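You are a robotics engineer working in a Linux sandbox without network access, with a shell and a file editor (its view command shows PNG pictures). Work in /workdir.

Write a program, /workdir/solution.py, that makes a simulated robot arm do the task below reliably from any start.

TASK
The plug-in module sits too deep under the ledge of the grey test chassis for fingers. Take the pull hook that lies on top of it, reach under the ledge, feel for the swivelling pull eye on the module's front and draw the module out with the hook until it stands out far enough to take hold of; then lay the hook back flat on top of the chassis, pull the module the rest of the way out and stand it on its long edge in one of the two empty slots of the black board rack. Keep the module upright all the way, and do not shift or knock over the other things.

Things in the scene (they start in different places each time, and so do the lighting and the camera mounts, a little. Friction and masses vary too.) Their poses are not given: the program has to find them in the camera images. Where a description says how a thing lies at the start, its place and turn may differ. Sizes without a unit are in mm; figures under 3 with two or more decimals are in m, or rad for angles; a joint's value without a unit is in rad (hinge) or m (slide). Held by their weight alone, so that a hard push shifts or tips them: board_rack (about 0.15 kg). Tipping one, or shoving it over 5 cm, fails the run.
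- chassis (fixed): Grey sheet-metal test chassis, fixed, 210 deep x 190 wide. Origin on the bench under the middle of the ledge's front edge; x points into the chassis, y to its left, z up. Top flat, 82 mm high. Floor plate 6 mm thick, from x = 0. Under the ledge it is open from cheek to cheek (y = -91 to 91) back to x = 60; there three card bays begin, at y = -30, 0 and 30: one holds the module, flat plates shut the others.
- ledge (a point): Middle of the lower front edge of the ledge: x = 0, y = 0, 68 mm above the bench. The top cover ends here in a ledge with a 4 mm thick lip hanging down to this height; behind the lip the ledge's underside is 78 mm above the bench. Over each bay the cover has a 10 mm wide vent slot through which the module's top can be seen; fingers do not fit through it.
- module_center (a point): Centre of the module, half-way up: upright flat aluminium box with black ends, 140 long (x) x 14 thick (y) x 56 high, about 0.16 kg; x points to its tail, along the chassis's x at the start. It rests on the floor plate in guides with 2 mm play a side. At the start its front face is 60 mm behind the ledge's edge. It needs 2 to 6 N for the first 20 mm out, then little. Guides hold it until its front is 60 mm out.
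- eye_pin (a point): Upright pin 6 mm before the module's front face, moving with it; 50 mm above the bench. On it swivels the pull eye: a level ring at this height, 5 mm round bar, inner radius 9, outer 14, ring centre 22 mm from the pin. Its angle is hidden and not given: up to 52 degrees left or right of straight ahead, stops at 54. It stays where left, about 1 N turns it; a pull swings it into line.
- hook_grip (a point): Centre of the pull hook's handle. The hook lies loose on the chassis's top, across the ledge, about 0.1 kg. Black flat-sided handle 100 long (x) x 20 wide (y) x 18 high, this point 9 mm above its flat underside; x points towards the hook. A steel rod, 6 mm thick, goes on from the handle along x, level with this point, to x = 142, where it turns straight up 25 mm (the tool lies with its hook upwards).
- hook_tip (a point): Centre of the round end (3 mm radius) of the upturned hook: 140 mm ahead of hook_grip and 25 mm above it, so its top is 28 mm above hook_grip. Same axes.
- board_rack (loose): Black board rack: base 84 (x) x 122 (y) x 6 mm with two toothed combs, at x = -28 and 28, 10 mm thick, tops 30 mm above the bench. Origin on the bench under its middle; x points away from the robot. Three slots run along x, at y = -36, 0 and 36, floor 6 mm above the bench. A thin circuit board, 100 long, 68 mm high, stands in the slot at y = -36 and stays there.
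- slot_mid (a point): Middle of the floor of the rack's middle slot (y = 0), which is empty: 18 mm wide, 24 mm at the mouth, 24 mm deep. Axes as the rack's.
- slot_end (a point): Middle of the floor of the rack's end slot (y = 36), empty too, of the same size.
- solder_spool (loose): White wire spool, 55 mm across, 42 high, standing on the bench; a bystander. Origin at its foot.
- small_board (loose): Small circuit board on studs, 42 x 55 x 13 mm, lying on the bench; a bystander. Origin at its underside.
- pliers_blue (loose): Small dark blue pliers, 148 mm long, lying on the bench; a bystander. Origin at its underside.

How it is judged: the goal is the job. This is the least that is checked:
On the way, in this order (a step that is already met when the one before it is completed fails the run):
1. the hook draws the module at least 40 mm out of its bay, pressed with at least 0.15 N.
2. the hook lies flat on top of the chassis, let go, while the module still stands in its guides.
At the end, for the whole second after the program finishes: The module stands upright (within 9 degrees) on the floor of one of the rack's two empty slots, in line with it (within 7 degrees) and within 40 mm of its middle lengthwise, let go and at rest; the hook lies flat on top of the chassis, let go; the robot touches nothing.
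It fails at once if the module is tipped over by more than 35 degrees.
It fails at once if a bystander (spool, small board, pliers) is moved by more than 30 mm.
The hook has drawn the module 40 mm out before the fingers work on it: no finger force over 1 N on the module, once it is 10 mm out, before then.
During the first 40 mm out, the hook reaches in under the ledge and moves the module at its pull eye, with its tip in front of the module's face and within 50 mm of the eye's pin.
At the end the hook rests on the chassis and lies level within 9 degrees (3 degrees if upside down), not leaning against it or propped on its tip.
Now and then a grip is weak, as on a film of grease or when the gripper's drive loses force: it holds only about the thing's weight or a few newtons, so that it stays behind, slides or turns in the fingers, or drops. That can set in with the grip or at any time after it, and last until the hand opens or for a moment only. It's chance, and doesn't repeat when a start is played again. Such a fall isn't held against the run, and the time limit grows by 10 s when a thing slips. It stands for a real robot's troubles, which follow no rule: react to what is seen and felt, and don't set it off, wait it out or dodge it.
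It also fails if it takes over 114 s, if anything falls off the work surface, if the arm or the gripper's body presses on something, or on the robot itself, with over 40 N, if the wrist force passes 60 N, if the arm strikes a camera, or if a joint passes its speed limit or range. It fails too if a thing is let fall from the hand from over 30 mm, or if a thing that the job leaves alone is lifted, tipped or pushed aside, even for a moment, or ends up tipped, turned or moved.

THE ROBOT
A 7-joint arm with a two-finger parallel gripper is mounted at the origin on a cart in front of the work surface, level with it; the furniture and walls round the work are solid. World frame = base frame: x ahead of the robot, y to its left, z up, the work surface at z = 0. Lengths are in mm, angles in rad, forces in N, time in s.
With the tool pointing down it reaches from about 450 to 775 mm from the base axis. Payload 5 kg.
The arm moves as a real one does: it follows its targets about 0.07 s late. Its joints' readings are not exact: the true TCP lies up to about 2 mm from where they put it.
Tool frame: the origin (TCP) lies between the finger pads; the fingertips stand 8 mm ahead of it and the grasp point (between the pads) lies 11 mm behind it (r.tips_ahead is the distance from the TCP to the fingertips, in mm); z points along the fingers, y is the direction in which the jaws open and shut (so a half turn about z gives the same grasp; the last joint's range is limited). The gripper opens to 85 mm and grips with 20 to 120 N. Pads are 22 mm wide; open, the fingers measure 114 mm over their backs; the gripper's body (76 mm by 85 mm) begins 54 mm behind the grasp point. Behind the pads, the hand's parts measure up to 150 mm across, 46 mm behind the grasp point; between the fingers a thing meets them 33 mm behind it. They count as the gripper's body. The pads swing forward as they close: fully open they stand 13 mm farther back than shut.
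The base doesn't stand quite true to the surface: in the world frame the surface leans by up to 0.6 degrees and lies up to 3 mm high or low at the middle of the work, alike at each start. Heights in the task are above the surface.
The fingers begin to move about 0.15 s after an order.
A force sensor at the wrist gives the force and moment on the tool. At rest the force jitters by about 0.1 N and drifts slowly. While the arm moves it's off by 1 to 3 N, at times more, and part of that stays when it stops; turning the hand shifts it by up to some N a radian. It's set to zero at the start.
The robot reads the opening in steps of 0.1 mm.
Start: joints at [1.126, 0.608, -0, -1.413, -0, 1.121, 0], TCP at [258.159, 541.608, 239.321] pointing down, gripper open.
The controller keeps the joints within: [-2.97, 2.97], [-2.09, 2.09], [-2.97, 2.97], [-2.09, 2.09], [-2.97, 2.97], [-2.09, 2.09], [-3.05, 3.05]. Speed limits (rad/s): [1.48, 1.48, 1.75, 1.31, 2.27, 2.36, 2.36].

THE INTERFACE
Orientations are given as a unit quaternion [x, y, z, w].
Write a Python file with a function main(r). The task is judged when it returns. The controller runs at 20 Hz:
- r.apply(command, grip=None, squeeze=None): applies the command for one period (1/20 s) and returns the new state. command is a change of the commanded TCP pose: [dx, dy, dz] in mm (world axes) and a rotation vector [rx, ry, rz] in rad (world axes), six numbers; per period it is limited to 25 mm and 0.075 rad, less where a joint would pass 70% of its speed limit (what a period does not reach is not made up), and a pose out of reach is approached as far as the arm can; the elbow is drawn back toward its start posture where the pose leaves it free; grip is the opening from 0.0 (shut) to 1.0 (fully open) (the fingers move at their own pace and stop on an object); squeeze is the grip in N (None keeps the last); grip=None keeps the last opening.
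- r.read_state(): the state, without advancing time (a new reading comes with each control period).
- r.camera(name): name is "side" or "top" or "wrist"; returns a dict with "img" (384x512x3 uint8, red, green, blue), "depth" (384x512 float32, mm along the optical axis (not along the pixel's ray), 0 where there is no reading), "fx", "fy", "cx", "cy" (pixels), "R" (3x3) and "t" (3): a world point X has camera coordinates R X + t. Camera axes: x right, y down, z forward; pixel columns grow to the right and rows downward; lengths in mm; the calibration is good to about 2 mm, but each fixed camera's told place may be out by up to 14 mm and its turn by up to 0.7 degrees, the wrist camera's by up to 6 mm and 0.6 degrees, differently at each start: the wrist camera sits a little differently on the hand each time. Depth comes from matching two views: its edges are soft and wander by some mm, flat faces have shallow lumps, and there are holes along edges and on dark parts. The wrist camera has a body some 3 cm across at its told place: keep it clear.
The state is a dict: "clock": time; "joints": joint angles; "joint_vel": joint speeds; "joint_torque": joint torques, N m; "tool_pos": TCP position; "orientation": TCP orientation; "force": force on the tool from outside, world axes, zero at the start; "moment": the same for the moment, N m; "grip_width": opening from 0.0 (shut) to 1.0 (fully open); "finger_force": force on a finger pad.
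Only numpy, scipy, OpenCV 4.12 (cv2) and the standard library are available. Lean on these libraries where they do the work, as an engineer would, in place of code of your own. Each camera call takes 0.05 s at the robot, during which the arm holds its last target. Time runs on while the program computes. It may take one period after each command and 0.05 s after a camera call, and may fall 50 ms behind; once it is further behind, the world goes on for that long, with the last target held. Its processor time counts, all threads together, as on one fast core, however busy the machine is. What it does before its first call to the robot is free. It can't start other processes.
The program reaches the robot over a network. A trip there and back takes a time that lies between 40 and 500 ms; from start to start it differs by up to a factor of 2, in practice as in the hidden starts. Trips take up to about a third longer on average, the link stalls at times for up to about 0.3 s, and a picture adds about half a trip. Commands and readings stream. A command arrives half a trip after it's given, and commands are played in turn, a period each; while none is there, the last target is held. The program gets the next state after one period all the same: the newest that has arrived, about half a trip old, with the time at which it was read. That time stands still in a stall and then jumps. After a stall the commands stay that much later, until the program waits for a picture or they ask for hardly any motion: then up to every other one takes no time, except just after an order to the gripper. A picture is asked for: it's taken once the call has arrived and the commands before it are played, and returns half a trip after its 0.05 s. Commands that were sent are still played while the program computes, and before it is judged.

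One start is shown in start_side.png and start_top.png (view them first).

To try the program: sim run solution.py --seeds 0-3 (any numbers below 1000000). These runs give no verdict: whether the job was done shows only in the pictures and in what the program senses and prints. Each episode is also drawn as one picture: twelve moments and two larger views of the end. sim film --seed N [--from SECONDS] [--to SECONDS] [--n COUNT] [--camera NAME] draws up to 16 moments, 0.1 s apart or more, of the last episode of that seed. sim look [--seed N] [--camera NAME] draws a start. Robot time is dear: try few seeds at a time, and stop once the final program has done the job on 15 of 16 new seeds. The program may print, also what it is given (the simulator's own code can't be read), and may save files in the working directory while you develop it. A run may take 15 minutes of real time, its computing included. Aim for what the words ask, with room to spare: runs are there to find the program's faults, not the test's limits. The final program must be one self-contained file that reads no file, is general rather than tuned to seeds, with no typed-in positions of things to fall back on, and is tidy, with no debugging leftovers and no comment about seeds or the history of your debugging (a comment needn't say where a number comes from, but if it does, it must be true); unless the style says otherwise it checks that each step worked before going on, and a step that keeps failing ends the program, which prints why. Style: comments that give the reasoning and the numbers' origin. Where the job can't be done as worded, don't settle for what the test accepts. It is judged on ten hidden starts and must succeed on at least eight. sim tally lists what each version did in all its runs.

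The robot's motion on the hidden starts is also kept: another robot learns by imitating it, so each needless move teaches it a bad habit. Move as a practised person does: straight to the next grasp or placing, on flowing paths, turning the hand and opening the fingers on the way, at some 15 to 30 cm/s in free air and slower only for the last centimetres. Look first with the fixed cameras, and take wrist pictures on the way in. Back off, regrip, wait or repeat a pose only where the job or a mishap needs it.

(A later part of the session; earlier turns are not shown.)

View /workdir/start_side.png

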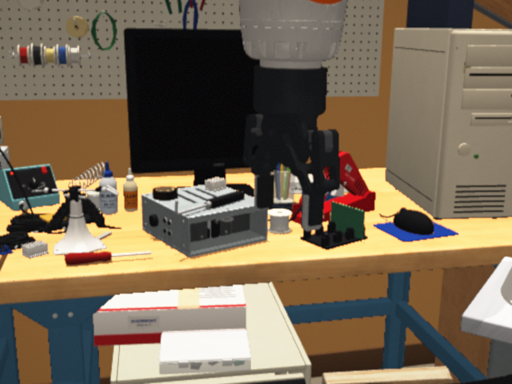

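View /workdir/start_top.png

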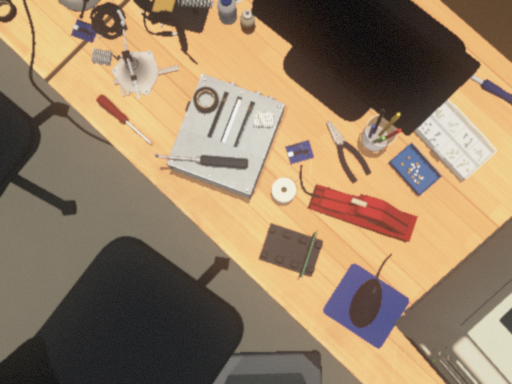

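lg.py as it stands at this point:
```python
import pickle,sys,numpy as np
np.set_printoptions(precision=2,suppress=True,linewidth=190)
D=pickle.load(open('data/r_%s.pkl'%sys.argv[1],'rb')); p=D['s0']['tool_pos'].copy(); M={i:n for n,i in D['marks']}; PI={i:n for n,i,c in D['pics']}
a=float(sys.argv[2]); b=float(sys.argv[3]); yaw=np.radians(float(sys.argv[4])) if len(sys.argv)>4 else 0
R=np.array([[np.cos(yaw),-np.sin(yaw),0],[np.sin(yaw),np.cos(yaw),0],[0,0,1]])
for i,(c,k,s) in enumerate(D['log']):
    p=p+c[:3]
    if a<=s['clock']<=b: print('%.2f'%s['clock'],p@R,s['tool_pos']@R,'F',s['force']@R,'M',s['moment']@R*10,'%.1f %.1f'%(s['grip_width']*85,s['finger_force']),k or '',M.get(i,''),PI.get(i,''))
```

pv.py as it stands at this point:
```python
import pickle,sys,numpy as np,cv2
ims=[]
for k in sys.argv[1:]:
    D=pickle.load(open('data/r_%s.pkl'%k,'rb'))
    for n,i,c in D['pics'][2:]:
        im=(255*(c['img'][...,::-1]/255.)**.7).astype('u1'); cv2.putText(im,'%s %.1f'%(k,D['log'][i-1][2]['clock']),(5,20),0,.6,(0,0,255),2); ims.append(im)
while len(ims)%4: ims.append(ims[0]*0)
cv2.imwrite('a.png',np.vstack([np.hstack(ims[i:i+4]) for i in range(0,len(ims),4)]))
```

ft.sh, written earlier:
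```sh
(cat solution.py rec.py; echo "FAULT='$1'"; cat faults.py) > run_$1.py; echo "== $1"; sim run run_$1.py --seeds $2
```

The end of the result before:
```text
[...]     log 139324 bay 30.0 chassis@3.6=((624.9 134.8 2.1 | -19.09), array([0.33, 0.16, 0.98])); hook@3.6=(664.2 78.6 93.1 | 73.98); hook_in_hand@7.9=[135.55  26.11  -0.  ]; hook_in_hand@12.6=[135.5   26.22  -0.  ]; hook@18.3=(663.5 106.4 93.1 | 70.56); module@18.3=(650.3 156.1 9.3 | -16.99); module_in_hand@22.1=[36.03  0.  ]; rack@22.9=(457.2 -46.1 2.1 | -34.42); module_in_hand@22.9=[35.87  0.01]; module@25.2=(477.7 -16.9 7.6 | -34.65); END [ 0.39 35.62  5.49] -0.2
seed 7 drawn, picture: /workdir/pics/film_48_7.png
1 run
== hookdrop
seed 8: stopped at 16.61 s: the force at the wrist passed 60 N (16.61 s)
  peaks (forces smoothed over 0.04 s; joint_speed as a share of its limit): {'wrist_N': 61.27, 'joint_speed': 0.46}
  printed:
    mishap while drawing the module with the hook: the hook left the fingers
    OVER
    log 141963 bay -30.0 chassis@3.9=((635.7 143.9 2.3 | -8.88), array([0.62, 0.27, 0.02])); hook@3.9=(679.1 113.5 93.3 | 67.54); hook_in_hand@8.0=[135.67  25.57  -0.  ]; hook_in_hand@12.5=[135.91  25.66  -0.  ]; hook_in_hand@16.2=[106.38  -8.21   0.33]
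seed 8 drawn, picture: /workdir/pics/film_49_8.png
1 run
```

```bash
cd /workdir; python3 lg.py 141963 14.9 17 -8.9 | cut -c1-170; python3 pv.py 141963
```

View /workdir/a.png

View /workdir/pics/film_49_8.png

```text
14.93 [583.22 210.66 126.87] [534.84 218.6  126.3 ] F [ 1.79  0.36 -0.62] M [ 0.44 -1.    0.08] 18.2 60.9   
14.97 [591.68 209.28 126.97] [540.37 217.51 126.39] F [-1.32 -0.37 -0.74] M [-0.72  0.55 -0.23] 18.2 60.9   
15.03 [600.14 207.89 127.07] [545.29 216.85 126.31] F [-2.13 -0.23  0.18] M [ 0.32  1.72 -0.  ] 18.2 60.9   
15.07 [608.6  206.51 127.16] [553.12 215.68 126.49] F [-0.4   1.19 -0.8 ] M [ 0.03  0.37 -0.01] 18.2 60.9   
15.12 [617.06 205.13 127.26] [560.19 214.52 126.61] F [ 0.53  1.31 -2.08] M [ 0.01  0.09 -0.13] 18.2 60.9   
15.16 [625.12 203.81 127.35] [567.28 213.33 126.69] F [ 0.13  0.89 -2.02] M [ 0.02 -0.04 -0.07] 18.2 60.9 {'grip': 0.35294117647058826}  
15.22 [632.07 202.67 127.43] [577.18 211.69 126.79] F [-0.38  1.   -2.33] M [ 0.02  0.04 -0.13] 18.2 60.9   
15.26 [637.89 201.72 127.49] [584.23 210.53 126.86] F [ 0.33  1.01 -1.13] M [-0.04  0.09 -0.18] 18.2 60.9   
15.32 [642.58 200.96 127.54] [595.52 208.68 126.99] F [ 0.7   1.22 -2.06] M [ 0.02  0.13 -0.04] 18.2 60.9   
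15.37 [646.09 200.38 126.68] [602.57 207.53 127.06] F [ 0.01  1.34 -2.27] M [ 0.08  0.02 -0.03] 18.2 60.9 {'grip': 0.0}  
15.42 [648.48 199.99 124.57] [611.03 206.15 127.16] F [ 0.8   1.04 -1.35] M [ 0.11  0.08 -0.06] 18.2 60.9   
15.47 [650.02 199.74 121.21] [619.34 204.78 127.25] F [-0.33  0.68  0.02] M [ 0.   -0.28 -0.01] 18.2 60.9   
15.53 [650.77 199.62 116.22] [628.22 203.28 127.33] F [0.51 0.54 0.69] M [-0.1  -0.73  0.03] 18.2 60.9   
15.57 [650.82 199.61 110.67] [633.66 202.35 127.37] F [ 0.7   1.   -0.01] M [-0.09 -0.27  0.  ] 20.8 0.0   
15.62 [650.82 199.61 107.92] [640.02 201.32 127.53] F [1.39 1.   1.82] M [-0.19 -0.53 -0.04] 28.8 0.0   
15.67 [650.82 199.61 106.52] [643.59 200.74 127.21] F [1.65 0.71 0.91] M [-0.02 -0.37 -0.09] 30.0 0.0   
15.72 [650.82 199.61 106.17] [647.25 200.13 125.65] F [ 1.69 -0.15  1.52] M [-0.15 -0.43  0.07] 30.0 0.0   
16.18 [650.82 199.61 106.17] [653.17 199.43 108.87] F [ 7.7  -7.75 52.51] M [-16.59 -14.26   0.11] -0.0 26.1   wrist
16.25 [650.82 199.61 106.17] [653.18 199.41 108.87] F [ 7.75 -8.03 52.58] M [-16.98 -14.35   0.13] -0.0 26.1 {'grip': 0.5176470588235295}  
16.29 [650.82 199.61 106.17] [653.18 199.41 108.87] F [ 7.81 -8.06 52.41] M [-17.15 -14.46   0.17] -0.0 26.1   
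16.35 [650.82 199.61 106.17] [653.18 199.41 108.87] F [ 7.79 -8.1  52.45] M [-17.09 -14.39   0.3 ] -0.0 26.1   
16.40 [650.82 199.61 106.17] [653.19 199.36 108.86] F [ 7.72 -8.   52.44] M [-16.41 -14.33   0.25] -0.0 26.1   
16.45 [650.82 199.61 106.17] [653.19 199.37 108.86] F [ 7.72 -8.38 52.52] M [-17.65 -14.48   0.28] -0.0 26.1   
16.49 [650.82 199.61 107.01] [653.18 199.37 108.86] F [ 7.8  -8.24 52.31] M [-17.57 -14.46   0.24] -0.0 26.1  search_hook
```

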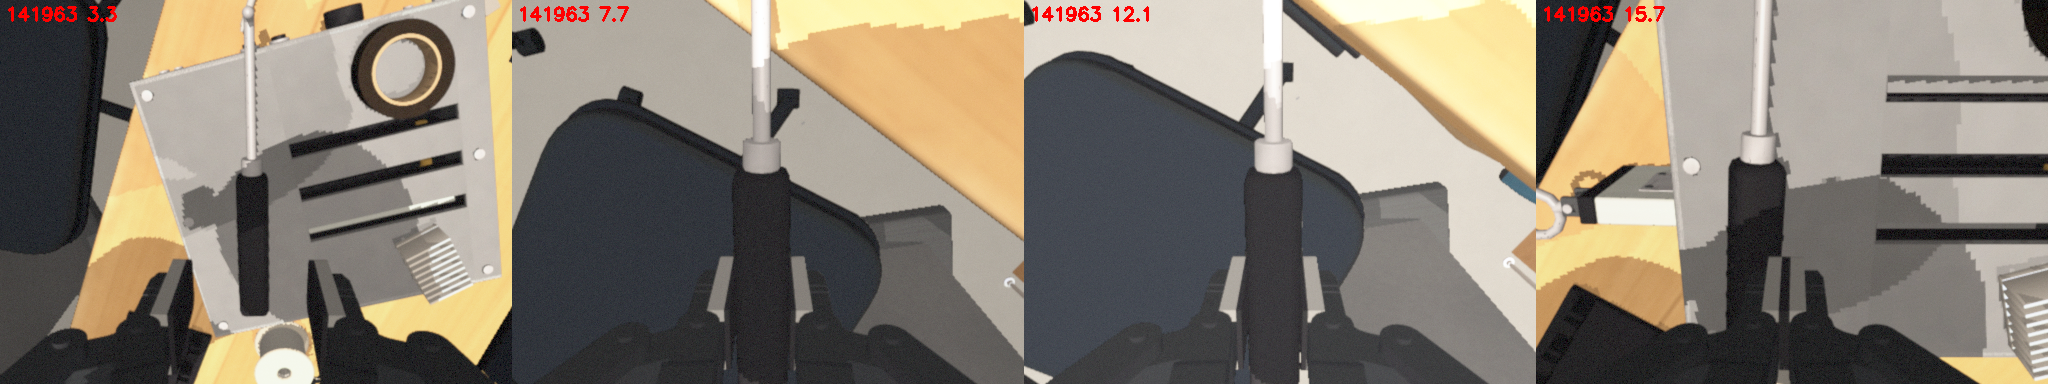

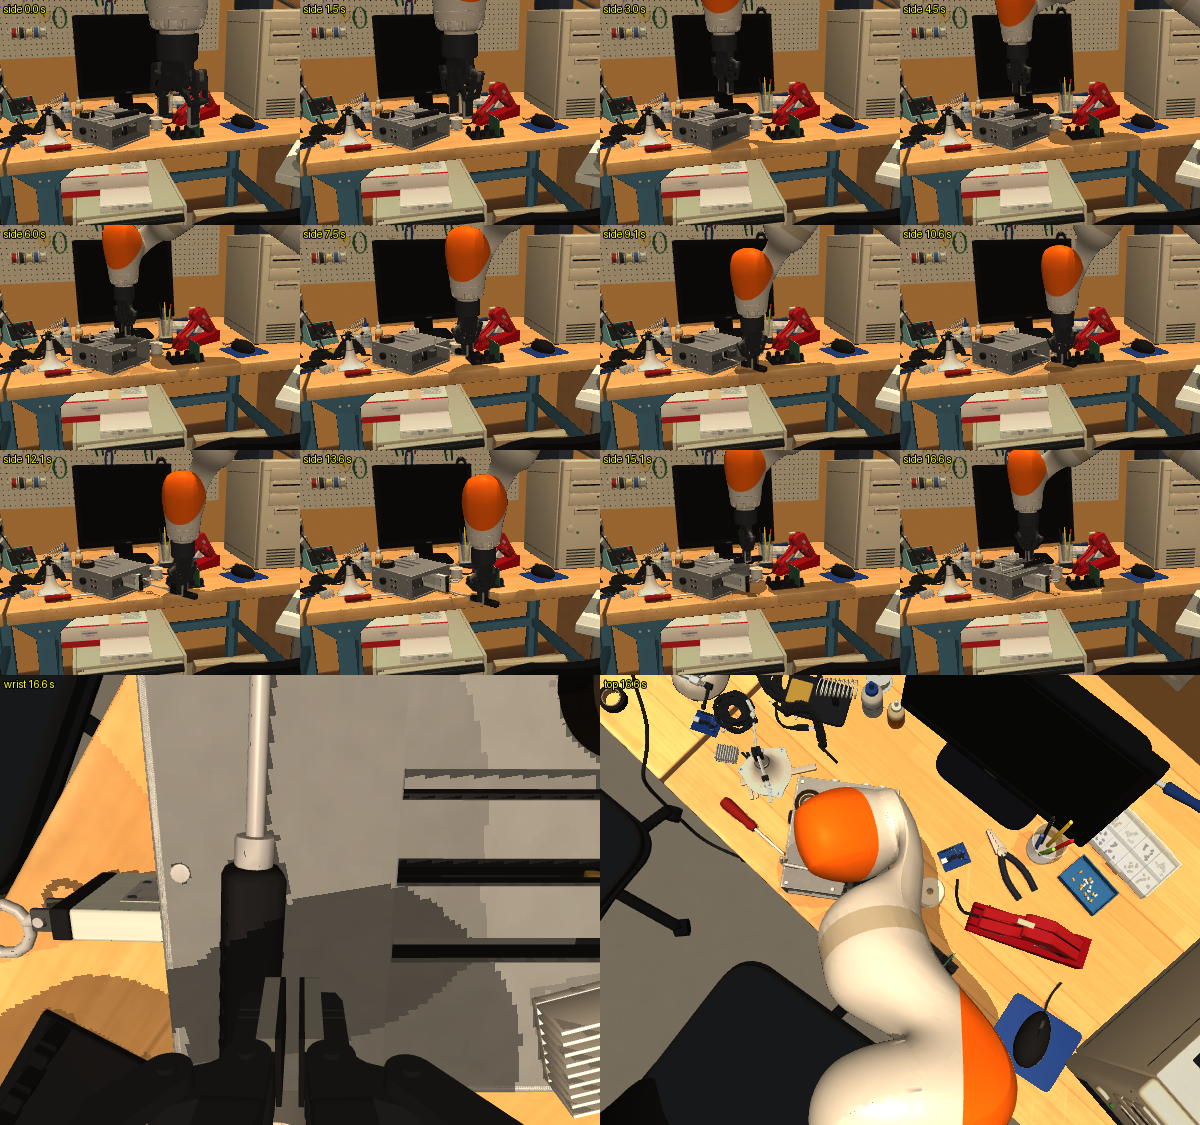

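```bash
cd /workdir && cat -n solution.py | sed -n 1,480p
```

```bash
cd /workdir && cat -n solution.py | sed -n 480,1000p
```

```bash
cd /workdir && cat faults.py ft.sh rec.py lg.py; sim tally | tail -30
```

```text
     1	"""Draw the plug-in module out of the chassis with the pull hook and stand it in the rack.
     2	
     3	The top camera finds the chassis, the hook and the rack roughly; wrist pictures taken on
     4	the way in place them to about a millimetre.  The arm is stiff (about 20 N/mm, measured by
     5	touching the lid) and readings come some 0.3 s late, so no force guard could stop a fast
     6	collision in time: clearances come from the pictures, and touch is used where the pictures
     7	cannot help, at the pull eye under the ledge.
     8	
     9	Lengths are in mm, angles in rad, forces in N, moments in N m.  Sizes of things are those
    10	of the task description unless a comment says otherwise.
    11	"""
    12	from collections import namedtuple
    13	
    14	import cv2
    15	import numpy as np
    16	from scipy.optimize import least_squares
    17	from scipy.spatial.transform import Rotation
    18	
    19	# Chassis (x into it from the ledge's edge), module and rack.
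    20	LID_DEEP, LID_WIDE, LID_Z = 210.0, 190.0, 82.0
    21	FLOOR_Z = 6.0                 # the chassis's floor plate and the rack's slot floor alike
    22	BAYS = (-30.0, 0.0, 30.0)
    23	FACE_HOME = 60.0              # x of the module's front face at the start
    24	FACE_OUT = -52.0              # drawn out: 8 short of where the guides let go
    25	FACE_ENOUGH = -38.0           # from here on the pads find 23 mm of module beside the ledge
    26	MODULE_LONG, MODULE_THICK, MODULE_HIGH = 140.0, 14.0, 56.0
    27	CLEAR_X = -84.0               # x of the module's middle with its tail 14 clear of the chassis
    28	SLOT_Y = 36.0                 # the end slot: farthest from the board that stays in the rack
    29	
    30	# Hook (origin at the handle's centre).
    31	HANDLE_LONG, HANDLE_WIDE, HANDLE_HIGH = 100.0, 20.0, 18.0
    32	TIP_X, TIP_TOP = 140.0, 28.0
    33	TIP_LEAD = 34.0               # a pulling tip runs this far before the face: pin 6, ring 22, play 6
    34	
    35	# Heights of the hook's top.  The eye's bar fills 47.5 to 52.5.
    36	TOP_LYING = HANDLE_HIGH / 2 + TIP_TOP
    37	TOP_UNDER = 42.0              # 5.5 below the eye, rod 5 above the floor plate
    38	TOP_SWEEP = 55.0              # the straight part of the upright meets the bar
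    39	TOP_HOOKED = 61.0             # 8.5 through the eye, 7 below the ledge's lip
    40	TOP_TRAVEL = 143.0            # the handle's underside passes 24 above the lid
    41	
    42	# Grips.
    43	HOOK_GRIP_X = 3.0             # its balance point (from the wrist moment), where a slip cannot swing it
    44	HOOK_GRIP_Z = 2.5             # TCP above the handle's centre: fingertips 3.5 above its support
    45	LEDGE_CLEAR = -26.0           # x of the TCP that keeps the finger links off the ledge
    46	MODULE_GRIP_Z = 37.0          # TCP above the module's underside: fingertips 5 above the combs
    47	CARRY_Z = 50.0                # the module's underside passes 8 above the spool, 20 above the combs
    48	LET_GO_GAP = 1.5              # a gripped thing does not give way, so stop just short of its support
    49	SQUEEZE = 60.0
    50	FULL_OPEN, OPEN, AJAR = 85.0, 44.0, 32.0
    51	
    52	# Motion.
    53	DT = 0.05
    54	FAST = 260.0                  # mm/s; keeps the joints under the controller's 70 % limit
    55	ACCEL = 700.0                 # mm/s^2
    56	YAW_ARM = 190.0               # 1 rad of turn counts as this much path: 1.4 rad/s at FAST
    57	NEAREST = 418.0               # from the base axis; the elbow's range ends at about 410
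    58	TRIES = 5
    59	
    60	
    61	class Failure(Exception):
    62	    """The job cannot go on."""
    63	
    64	
    65	class Mishap(Exception):
    66	    """A step went wrong in a way that another try may put right."""
    67	
    68	
    69	# ---------------------------------------------------------------------------- geometry
    70	
    71	def wrap(angle):
    72	    return (angle + np.pi) % (2 * np.pi) - np.pi
    73	
    74	
    75	class Frame:
    76	    """A level frame: origin p and turn yaw about the vertical."""
    77	
    78	    def __init__(self, p, yaw):
    79	        self.p, self.yaw = np.array(p, float), wrap(yaw)
    80	        self.R = Rotation.from_euler("z", yaw).as_matrix()
    81	
    82	    def world(self, local):
    83	        return np.asarray(local, float) @ self.R.T + self.p
    84	
    85	    def local(self, world):
    86	        return (np.asarray(world, float) - self.p) @ self.R
    87	
    88	    def child(self, local, turn=0.0):
    89	        return Frame(self.world(local), self.yaw + turn)
    90	
    91	
    92	class Picture:
    93	    """Colour and depth images with a camera pose: X has camera coordinates R X + t."""
    94	
    95	    def __init__(self, raw, R=None, t=None):
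    96	        self.raw, self.img, self.depth = raw, raw["img"], raw["depth"]
    97	        self.f = np.array([raw["fx"], raw["fy"]])
    98	        self.c = np.array([raw["cx"], raw["cy"]])
    99	        self.R = np.asarray(raw["R"] if R is None else R)
   100	        self.t = np.asarray(raw["t"] if t is None else t)
   101	        self.eye = -self.R.T @ self.t
   102	
   103	    def in_frame(self, R, p):
   104	        """The same picture, with points counted in the frame of axes R and origin p."""
   105	        return Picture(self.raw, self.R @ R, self.t + self.R @ p)
   106	
   107	    def remounted(self, error):
   108	        """The camera shifted by error[:3] and turned by error[3:], in its own axes."""
   109	        turn = Rotation.from_rotvec(error[3:]).as_matrix()
   110	        return Picture(self.raw, turn @ self.R, turn @ (self.t - error[:3]))
   111	
   112	    def project(self, points):
   113	        q = np.asarray(points) @ self.R.T + self.t
   114	        return q[..., :2] / q[..., 2:] * self.f + self.c
   115	
   116	    def rays(self, pixels):
   117	        xy = (pixels - self.c) / self.f
   118	        return np.concatenate([xy, np.ones_like(xy[..., :1])], -1) @ self.R
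   119	
   120	    def on_plane(self, pixels, z):
   121	        rays = self.rays(pixels)
   122	        return self.eye + rays * (z - self.eye[2]) / rays[..., 2:]
   123	
   124	    def cloud(self):
   125	        """The point seen in each pixel, NaN where there is no depth."""
   126	        rows, cols = self.depth.shape
   127	        pixels = np.stack(np.meshgrid(np.arange(cols), np.arange(rows)), -1)
   128	        return self.eye + self.rays(pixels) * np.where(self.depth > 0, self.depth, np.nan)[..., None]
   129	
   130	    def sample(self, image, points):
   131	        return sample_pixels(image, self.project(points))
   132	
   133	    def pixels_across(self, size, z):
   134	        """Roughly how many pixels a size at height z covers."""
   135	        return int(size * self.f[0] / (self.eye[2] - z)) | 1
   136	
   137	    def brightness(self):
   138	        return cv2.max(cv2.max(self.img[..., 0], self.img[..., 1]), self.img[..., 2]).astype(np.float32)
   139	
   140	    def greyness(self):
   141	        """High on grey and black, low on the orange bench, and hardly changed by shadows."""
   142	        red, blue = self.img[..., 0].astype(np.float32), self.img[..., 2].astype(np.float32)
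   143	        return (blue - red) / (blue + red + 20)
   144	
   145	
   146	def sample_pixels(image, pixels):
   147	    pixels = pixels.astype(np.float32)
   148	    return cv2.remap(image, pixels[..., 0], pixels[..., 1], cv2.INTER_LINEAR,
   149	                     borderMode=cv2.BORDER_CONSTANT, borderValue=np.nan)
   150	
   151	
   152	def grid(xs, ys, z):
   153	    x, y = np.meshgrid(xs, ys)
   154	    return np.stack([x, y, np.full(x.shape, z)], -1)
   155	
   156	
   157	def fit_plane(points, tolerances):
   158	    """(a, b, c) of the dominant plane z = a x + b y + c."""
   159	    A = np.c_[points[:, :2], np.ones(len(points))]
   160	    plane = np.array([0, 0, np.median(points[:, 2])])
   161	    for tolerance in tolerances:
   162	        near = np.abs(A @ plane - points[:, 2]) < tolerance
   163	        plane = np.linalg.lstsq(A[near], points[near, 2], rcond=None)[0]
   164	    return plane
   165	
   166	
   167	def height_over(plane, points):
   168	    return points[..., 2] - points[..., :2] @ plane[:2] - plane[2]
   169	
   170	
   171	def blobs(mask, thinnest, gap=3):
   172	    """Pixels (u, v) of each region of the mask, gaps closed and thin parts removed."""
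   173	    mask = cv2.morphologyEx(mask.astype(np.uint8), cv2.MORPH_CLOSE, np.ones((gap, gap), np.uint8))
   174	    disc = cv2.getStructuringElement(cv2.MORPH_ELLIPSE, (thinnest, thinnest))
   175	    count, labels, stats, _ = cv2.connectedComponentsWithStats(cv2.morphologyEx(mask, cv2.MORPH_OPEN, disc))
   176	    for i in range(1, count):
   177	        u, v, width, height, area = stats[i]
   178	        if area > 60:
   179	            yield np.argwhere(labels[v:v + height, u:u + width] == i)[:, ::-1] + (u, v)
   180	
   181	
   182	def at_pixels(image, pixels):
   183	    return image[pixels[:, 1], pixels[:, 0]]
   184	
   185	
   186	def bounding_box(points):
   187	    """Centre frame (x along the long side, either way), length and width of level points."""
   188	    centre, (length, width), angle = cv2.minAreaRect(points[:, :2].astype(np.float32))
   189	    if length < width:
   190	        length, width, angle = width, length, angle + 90
   191	    return Frame([*centre, points[0, 2]], np.radians(angle)), length, width
   192	
   193	
   194	def facing_away(frame):
   195	    """The frame or its half turn, whichever points away from the robot."""
   196	    return frame if frame.R[:2, 0] @ frame.p[:2] > 0 else frame.child((0, 0, 0), np.pi)
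   197	
   198	
   199	def best(candidates, worst_misfit, name):
   200	    """The thing with the least misfit among (misfit, thing) pairs."""
   201	    candidates = [c for c in candidates if c[0] < worst_misfit]
   202	    if not candidates:
   203	        raise Failure(f"cannot find the {name}")
   204	    return min(candidates, key=lambda c: c[0])[1]
   205	
   206	
   207	# ---------------------------------------------------------------------------- edge fitting
   208	
   209	def find_edges(picture, image, edges, reach, least_step, spacing):
   210	    """Look up to reach pixels across each model edge for the steepest fall of the image.
   211	
   212	    An edge is (start, end, outward direction).  Returns the model points, the pixels found
   213	    for them and the edge's normal in the image at each.
   214	    """
   215	    offsets = np.arange(-reach - 1, reach + 1.01, 0.5)
   216	    found = []
   217	    for start, end, outward in np.array(edges, float):
   218	        points = np.linspace(start, end, max(3, int(np.linalg.norm(end - start) / spacing)))
   219	        pixels = picture.project(points)
   220	        along = pixels[-1] - pixels[0]
   221	        normal = np.array([along[1], -along[0]]) / np.linalg.norm(along)
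   222	        normal *= np.sign(normal @ (picture.project(start + outward) - pixels[0]))
   223	        profile = sample_pixels(image, pixels[:, None] + offsets[:, None] * normal)
   224	        fall = profile[:, :-4] - profile[:, 4:]
   225	        good = np.isfinite(fall).all(1)
   226	        fall = np.nan_to_num(fall)
   227	        peak, step = fall.argmax(1), fall.max(1)
   228	        good &= (peak > 0) & (peak < fall.shape[1] - 1) & (step > least_step)
   229	        # The centroid of the peak's upper half places the edge to a fraction of a pixel.
   230	        weight = np.clip(fall - step[:, None] / 2, 0, None)
   231	        weight *= np.abs(np.arange(fall.shape[1]) - peak[:, None]) <= 4
   232	        shift = weight @ offsets[2:-2] / (weight.sum(1) + 1e-9)
   233	        found.append(np.c_[points, pixels + shift[:, None] * normal, np.tile(normal, (len(points), 1))][good])
   234	    found = np.concatenate(found)
   235	    return found[:, :3], found[:, 3:5], found[:, 5:]
   236	
   237	
   238	def box_outline(eye, xs, ys, height):
   239	    """Edges (near, far, right, left) of a box's silhouette as seen from eye.
   240	
   241	    Where the camera sees a side face, the silhouette is that face's lower edge.
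   242	    """
   243	    edges = []
   244	    for x, out in zip(xs, (-1, 1)):
   245	        z = 0 if out * (eye[0] - x) > 0 else height
   246	        edges.append(((x, ys[0] + 5, z), (x, ys[1] - 5, z), (out, 0, 0)))
   247	    for y, out in zip(ys, (-1, 1)):
   248	        z = 0 if out * (eye[1] - y) > 0 else height
   249	        edges.append(((xs[0] + 5, y, z), (xs[1] - 5, y, z), (0, out, 0)))
   250	    return edges
   251	
   252	
   253	def fit_outline(picture, image, frame, edges, reach, least_step, z_doubt=1e-3):
   254	    """Move the frame until its edges lie on the image's; also returns how many points agree."""
   255	    points, pixels, normals = find_edges(picture.in_frame(frame.R, frame.p), image, edges, reach, least_step, 3.0)
   256	
   257	    def moved(q):
   258	        return frame.child((q[0], q[1], q[2] * z_doubt), q[3] / 100)
   259	
   260	    def misfit(q):
   261	        across = ((picture.project(moved(q).world(points)) - pixels) * normals).sum(1)
   262	        return np.r_[across, q * (0.02, 0.02, 1, 0.02)]
   263	
   264	    fit = least_squares(misfit, np.zeros(4), loss="soft_l1" if reach > 4 else "cauchy", f_scale=0.7)
   265	    return moved(fit.x), int((np.abs(fit.fun[:-4]) < 1.5).sum())
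   266	
   267	
   268	# ---------------------------------------------------------------------------- top camera
   269	
   270	def survey(top):
   271	    """Rough frames of the chassis, the hook and the rack, and points on all that stands on the bench.
   272	
   273	    The camera's told pose is out by up to 14 mm, so heights are taken from the bench as it
   274	    sees it, and the frames are later shifted together onto the wrist camera's chassis.
   275	    """
   276	    cloud, bright = top.cloud(), top.brightness()
   277	    sparse = cloud[::4, ::4].reshape(-1, 3)
   278	    bench = fit_plane(sparse[np.abs(sparse[:, 2]) < 35], (12, 6, 4, 3))
   279	    height = height_over(bench, cloud)
   280	
   281	    def bench_under(pixels):
   282	        return np.nanmedian(at_pixels(cloud[..., 2], pixels) - at_pixels(height, pixels))
   283	
   284	    lids = []
   285	    for pixels in blobs(np.abs(height - LID_Z - 5) < 28, 11, gap=7):
   286	        box, length, width = bounding_box(top.on_plane(pixels, bench_under(pixels) + LID_Z))
   287	        lids.append((abs(length - LID_DEEP) + abs(width - LID_WIDE), (box, pixels)))
   288	    box, lid_pixels = best(lids, 35, "chassis")
   289	    chassis = facing_away(box).child((-LID_DEEP / 2, 0, -LID_Z))
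   290	
   291	    # The handle is the one dark patch on the lid that is wider than the vents and the tape roll's wall.
   292	    on_lid = np.zeros(bright.shape, np.uint8)
   293	    on_lid[lid_pixels[:, 1], lid_pixels[:, 0]] = 1
   294	    on_lid = cv2.dilate(on_lid, np.ones((9, 9), np.uint8)) > 0
   295	    handles = []
   296	    for pixels in blobs(on_lid & (bright < 0.55 * np.median(bright[on_lid])), 7, gap=1):
   297	        box, length, width = bounding_box(top.on_plane(pixels, chassis.p[2] + LID_Z + HANDLE_HIGH))
   298	        handles.append((abs(length - HANDLE_LONG) + 2 * abs(width - HANDLE_WIDE), box))
   299	    handle = best(handles, 50, "hook")
   300	
   301	    def rod_contrast(hook):
   302	        across = top.sample(bright, hook.world(grid(np.arange(60, 130, 2), np.arange(-12, 13), 0))).mean(1)
   303	        return np.abs(across[5:-5] - (across[:-10] + across[10:]) / 2).max()
   304	
   305	    hook = max((handle.child((0, 0, -HANDLE_HIGH / 2), turn) for turn in (0, np.pi)), key=rod_contrast)
   306	
   307	    # The rack is the low, dark, colourless plate with a green board in it.
   308	    red, green, blue = top.img.astype(np.float32).transpose(2, 0, 1)
   309	    board = (green > 1.2 * red) & (green > 1.05 * blue) & (green > 40)
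   310	    black = (bright < 0.55 * np.median(bright[np.abs(height) < 3])) & (blue < 1.4 * red + 8) & (red < 1.35 * blue + 8)
   311	    racks = []
   312	    for pixels in blobs((black | board) & ~(height > 80) & ~(height < -25), 7):
   313	        board_pixels = pixels[at_pixels(board, pixels)]
   314	        if len(board_pixels) >= 15:
   315	            box, length, width = bounding_box(top.on_plane(pixels, bench_under(pixels) + FLOOR_Z))
   316	            board_side = np.sign(box.local(top.on_plane(board_pixels, box.p[2] + 40).mean(0))[0])
   317	            racks.append((abs(length - 122) + abs(width - 84), box.child((0, 0, -FLOOR_Z), board_side * np.pi / 2)))
   318	    return chassis, hook, best(racks, 45, "rack"), cloud[height > 14]
   319	
   320	
   321	# ---------------------------------------------------------------------------- wrist camera
   322	
   323	def mount_error(picture):
   324	    """How far the wrist camera sits from its told place, from a picture in the tool frame.
   325	
   326	    Each fully open pad shows a light strip on its side face.  The strips' width and spacing
   327	    were measured in wrist pictures, their tips' z by comparing pictures with touches on the lid.
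   328	    """
   329	    side_x, inner, outer, tip_z = 11.0, 44.35, 49.45, -9.0
   330	    edges = []
   331	    for s in (-1, 1):
   332	        edges += [((side_x, s * inner, tip_z - 2), (side_x, s * inner, tip_z - 30), (0, -s, 0)),
   333	                  ((side_x, s * outer, tip_z - 9), (side_x, s * outer, tip_z - 30), (0, s, 0)),
   334	                  ((side_x, s * (inner + 1), tip_z), (side_x, s * (outer - 1.5), tip_z), (0, 0, 2))]
   335	    grey = picture.img.astype(np.float32).mean(2)
   336	
   337	    # Try every shift within 8 mm for the best contrast across the edges, then refine.
   338	    points = np.concatenate([np.linspace(start, end, 5) for start, end, _ in edges])
   339	    outward = 1.3 * np.repeat([edge[2] for edge in edges], 5, axis=0)
   340	    shifts = np.stack(np.meshgrid(*[np.arange(-8.0, 9)] * 3), -1).reshape(-1, 1, 3)
   341	    contrast = picture.sample(grey, points - outward - shifts) - picture.sample(grey, points + outward - shifts)
   342	    error = np.r_[picture.R @ shifts[np.nan_to_num(contrast).mean(1).argmax(), 0], 0, 0, 0]
   343	    expected = np.array([4, 4, 4, 0.005, 0.005, 0.005])       # within the told 6 mm and 0.6 degrees
   344	    for reach in (4, 2.5):
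   345	        points, pixels, normals = find_edges(picture.remounted(error), grey, edges, reach, 25, 0.7)
   346	
   347	        def misfit(e):
   348	            return np.r_[2 * ((picture.remounted(e).project(points) - pixels) * normals).sum(1), e / expected]
   349	
   350	        error = least_squares(misfit, error, loss="soft_l1", x_scale=expected).x
   351	    if len(points) < 80:
   352	        raise Failure("cannot see the finger pads in the wrist picture")
   353	    return error
   354	
   355	
   356	def locate_chassis(picture, guess):
   357	    """The chassis's frame and the y of the bay that holds the module."""
   358	    cloud = picture.in_frame(guess.R, guess.p).cloud()
   359	    sparse = cloud[::2, ::3].reshape(-1, 3)
   360	    sparse = sparse[(np.abs(sparse - (LID_DEEP / 2, 0, LID_Z)) < (90, 80, 30)).all(1)]
   361	    if len(sparse) < 500:
   362	        raise Failure("the chassis is not where the top camera saw it")
   363	    lid = fit_plane(sparse, (4, 2, 1.2))
   364	    over_lid = height_over(lid, cloud).astype(np.float32)
   365	    chassis = guess.child((0, 0, lid @ (40, 0, 1) - LID_Z))
   366	
   367	    # Depth edges are unmistakable but soft, so they only lead to the colour edges.  The
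   368	    # lid's apparent size then gives its height better than the depth does (0.3 against 1 mm
   369	    # in the touch tests, where the outline came out 0.5 mm inside the nominal one).
   370	    xs, ys = (0.5, LID_DEEP - 0.5), (0.5 - LID_WIDE / 2, LID_WIDE / 2 - 0.5)
   371	    is_lid = cv2.medianBlur(np.clip(np.nan_to_num(over_lid, nan=-8) / 8 + 1, 0, 1), 5)
   372	    is_lid[cv2.dilate((over_lid > 6).astype(np.uint8), np.ones((7, 7), np.uint8)) > 0] = np.nan
   373	    for reach in (32, 8):
   374	        chassis, _ = fit_outline(picture, is_lid, chassis, box_outline((1, 0), xs, ys, LID_Z), reach, 0.4)
   375	    outline, grey = box_outline(chassis.local(picture.eye), xs, ys, LID_Z), picture.greyness()
   376	    for reach, z_doubt in ((6, 1e-3), (4, 2.0), (3, 2.0)):
   377	        chassis, agreeing = fit_outline(picture, grey, chassis, outline, reach, 0.08, z_doubt)
   378	    if agreeing < 60:
   379	        raise Failure("the chassis's outline does not fit the wrist picture")
   380	
   381	    # Through its vent the module's top shows 20 below the lid; an empty bay is much deeper.
   382	    def share_of_module(y):
   383	        vent = chassis.world(grid(np.arange(90, 160), y + np.arange(-3, 4), LID_Z))
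   384	        depth = picture.sample(over_lid, vent)
   385	        return np.mean(np.abs(depth + 19) < 5)
   386	
   387	    return chassis, [share_of_module(y) for y in BAYS]
   388	
   389	
   390	def vent_brightness(top, chassis):
   391	    """Brightness in each vent, as a share of the brightest: the module's top is bare aluminium."""
   392	    bright = top.brightness()
   393	    vents = [top.sample(bright, chassis.world(grid(np.arange(90, 160), y + np.arange(-2, 3), LID_Z - 10))).mean()
   394	             for y in BAYS]
   395	    return np.array(vents) / max(vents)
   396	
   397	
   398	def locate_hook(picture, chassis):
   399	    """The frame of the hook lying on the lid or on the bench, or None."""
   400	    picture = picture.in_frame(chassis.R, chassis.p)
   401	    cloud, bright = picture.cloud(), picture.brightness()
   402	    dark_hole = (picture.depth == 0) & (bright < 60)            # black things often give no depth
   403	    for support in (LID_Z, 0.0):
   404	        top_z = support + HANDLE_HIGH
   405	        level = np.abs(cloud[..., 2] - top_z) < 5
   406	        rod = cloud[np.abs(cloud[..., 2] - (top_z - 6.5)) < 4]
   407	        for pixels in blobs(level | dark_hole, picture.pixels_across(11, top_z)):
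   408	            red, green, _ = colour = np.median(at_pixels(picture.img, pixels), axis=0)
   409	            shade = colour.max()
   410	            if shade > 125 or red > 2 * green + 10 or at_pixels(level, pixels).mean() < 0.3:
   411	                continue
   412	            pixels = pixels[at_pixels(bright, pixels) < 1.6 * shade + 15]       # without the ferrule
   413	            box, length, width = bounding_box(picture.on_plane(pixels, top_z - 1))
   414	            if not (70 < length < 118 and 15 < width < 28):
   415	                continue
   416	            near = box.local(rod)
   417	            along = near[np.abs(near[:, 1]) < 6, 0]
   418	            ahead, behind = (np.sum(np.abs(s * along - length / 2 - 35) < 25) for s in (1, -1))
   419	            if max(ahead, behind) > 40:
   420	                # Count from the rod's end of the handle, as the other may be out of the picture.
   421	                box = box.child((0, 0, 0), 0 if ahead > behind else np.pi)
   422	                centre = box.world(((length - HANDLE_LONG) / 2, 0, 0))
   423	                return chassis.child((*centre[:2], support + HANDLE_HIGH / 2), box.yaw)
   424	    return None
   425	
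   426	
   427	def locate_module(picture, chassis, near):
   428	    """The frame under the middle of the upright module, looked for around the point near; or None.
   429	
   430	    Its front must be in the picture; its tail may be hidden in the chassis.
   431	    """
   432	    picture = picture.in_frame(chassis.R, chassis.p)
   433	    cloud = picture.cloud()
   434	    outside = (cloud[..., 0] < -4) | (np.abs(cloud[..., 1]) > LID_WIDE / 2 + 4)
   435	    top = outside & (np.abs(cloud[..., 2] - MODULE_HIGH - 4) < 8)
   436	    found = []
   437	    for pixels in blobs(top, picture.pixels_across(10, MODULE_HIGH), gap=5):    # without the eye's bracket
   438	        colour = np.median(at_pixels(picture.img, pixels), axis=0)
   439	        box, length, width = bounding_box(picture.on_plane(pixels, np.nanmedian(at_pixels(cloud[..., 2], pixels))))
   440	        if colour.min() > 0.55 * colour.max() and 10 < width < 21 and 22 < length < MODULE_LONG + 15:
   441	            seen = facing_away(chassis.child(box.p, box.yaw))
   442	            found.append((np.hypot(*seen.local(near)[:2]), seen.child(((MODULE_LONG - length) / 2, 0, -MODULE_HIGH))))
   443	    distance, module = min(found, key=lambda f: f[0], default=(np.inf, None))
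   444	    return module if distance < 130 else None
   445	
   446	
   447	def locate_rack(picture, guess):
   448	    """The rack's frame, from the three edges of its base that the board does not hide."""
   449	    # By ratio the step from wood to black far exceeds that of any shadow's edge.  Colour
   450	    # would not do: glare from the bench tints the rack orange.
   451	    darkness, rack = -np.log(picture.brightness() + 30), guess
   452	    for reach in (32, 8, 3):
   453	        near, far, _, left = box_outline(rack.local(picture.eye), (-42, 42), (-30, 61), FLOOR_Z)
   454	        rack, agreeing = fit_outline(picture, darkness, rack, (near, far, left), reach, 0.25)
   455	    if agreeing < 35:
   456	        raise Failure("the rack's outline does not fit the wrist picture")
   457	    return rack
   458	
   459	
   460	def midline(picture):
   461	    """(x, z) of what a picture in the tool frame shows in the plane between the fingers."""
   462	    points = picture.cloud()[:, 200:320].reshape(-1, 3)
   463	    points = points[(np.abs(points[:, 1]) < 1.8) & (points[:, 0] > -5) & (np.abs(points[:, 2]) < 60)]
   464	    return points[:, ::2]
   465	
   466	
   467	def fit_line(x, z):
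   468	    """A line's angle and its z at x = 0, little swayed by stray points."""
   469	    dx, dz, x0, z0 = cv2.fitLine(np.c_[x, z].astype(np.float32), cv2.DIST_HUBER, 0.5, 0.01, 0.01).ravel()
   470	    return np.arctan(dz / dx), z0 - x0 * dz / dx
   471	
   472	
   473	def hook_in_hand(picture):
   474	    """The hook's tip: how far ahead of the TCP, its top's height above it, and the droop (rad).
   475	
   476	    None if the hand is empty.
   477	    """
   478	    x, z = midline(picture).T
   479	    if len(x) < 200:
   480	        return None
```

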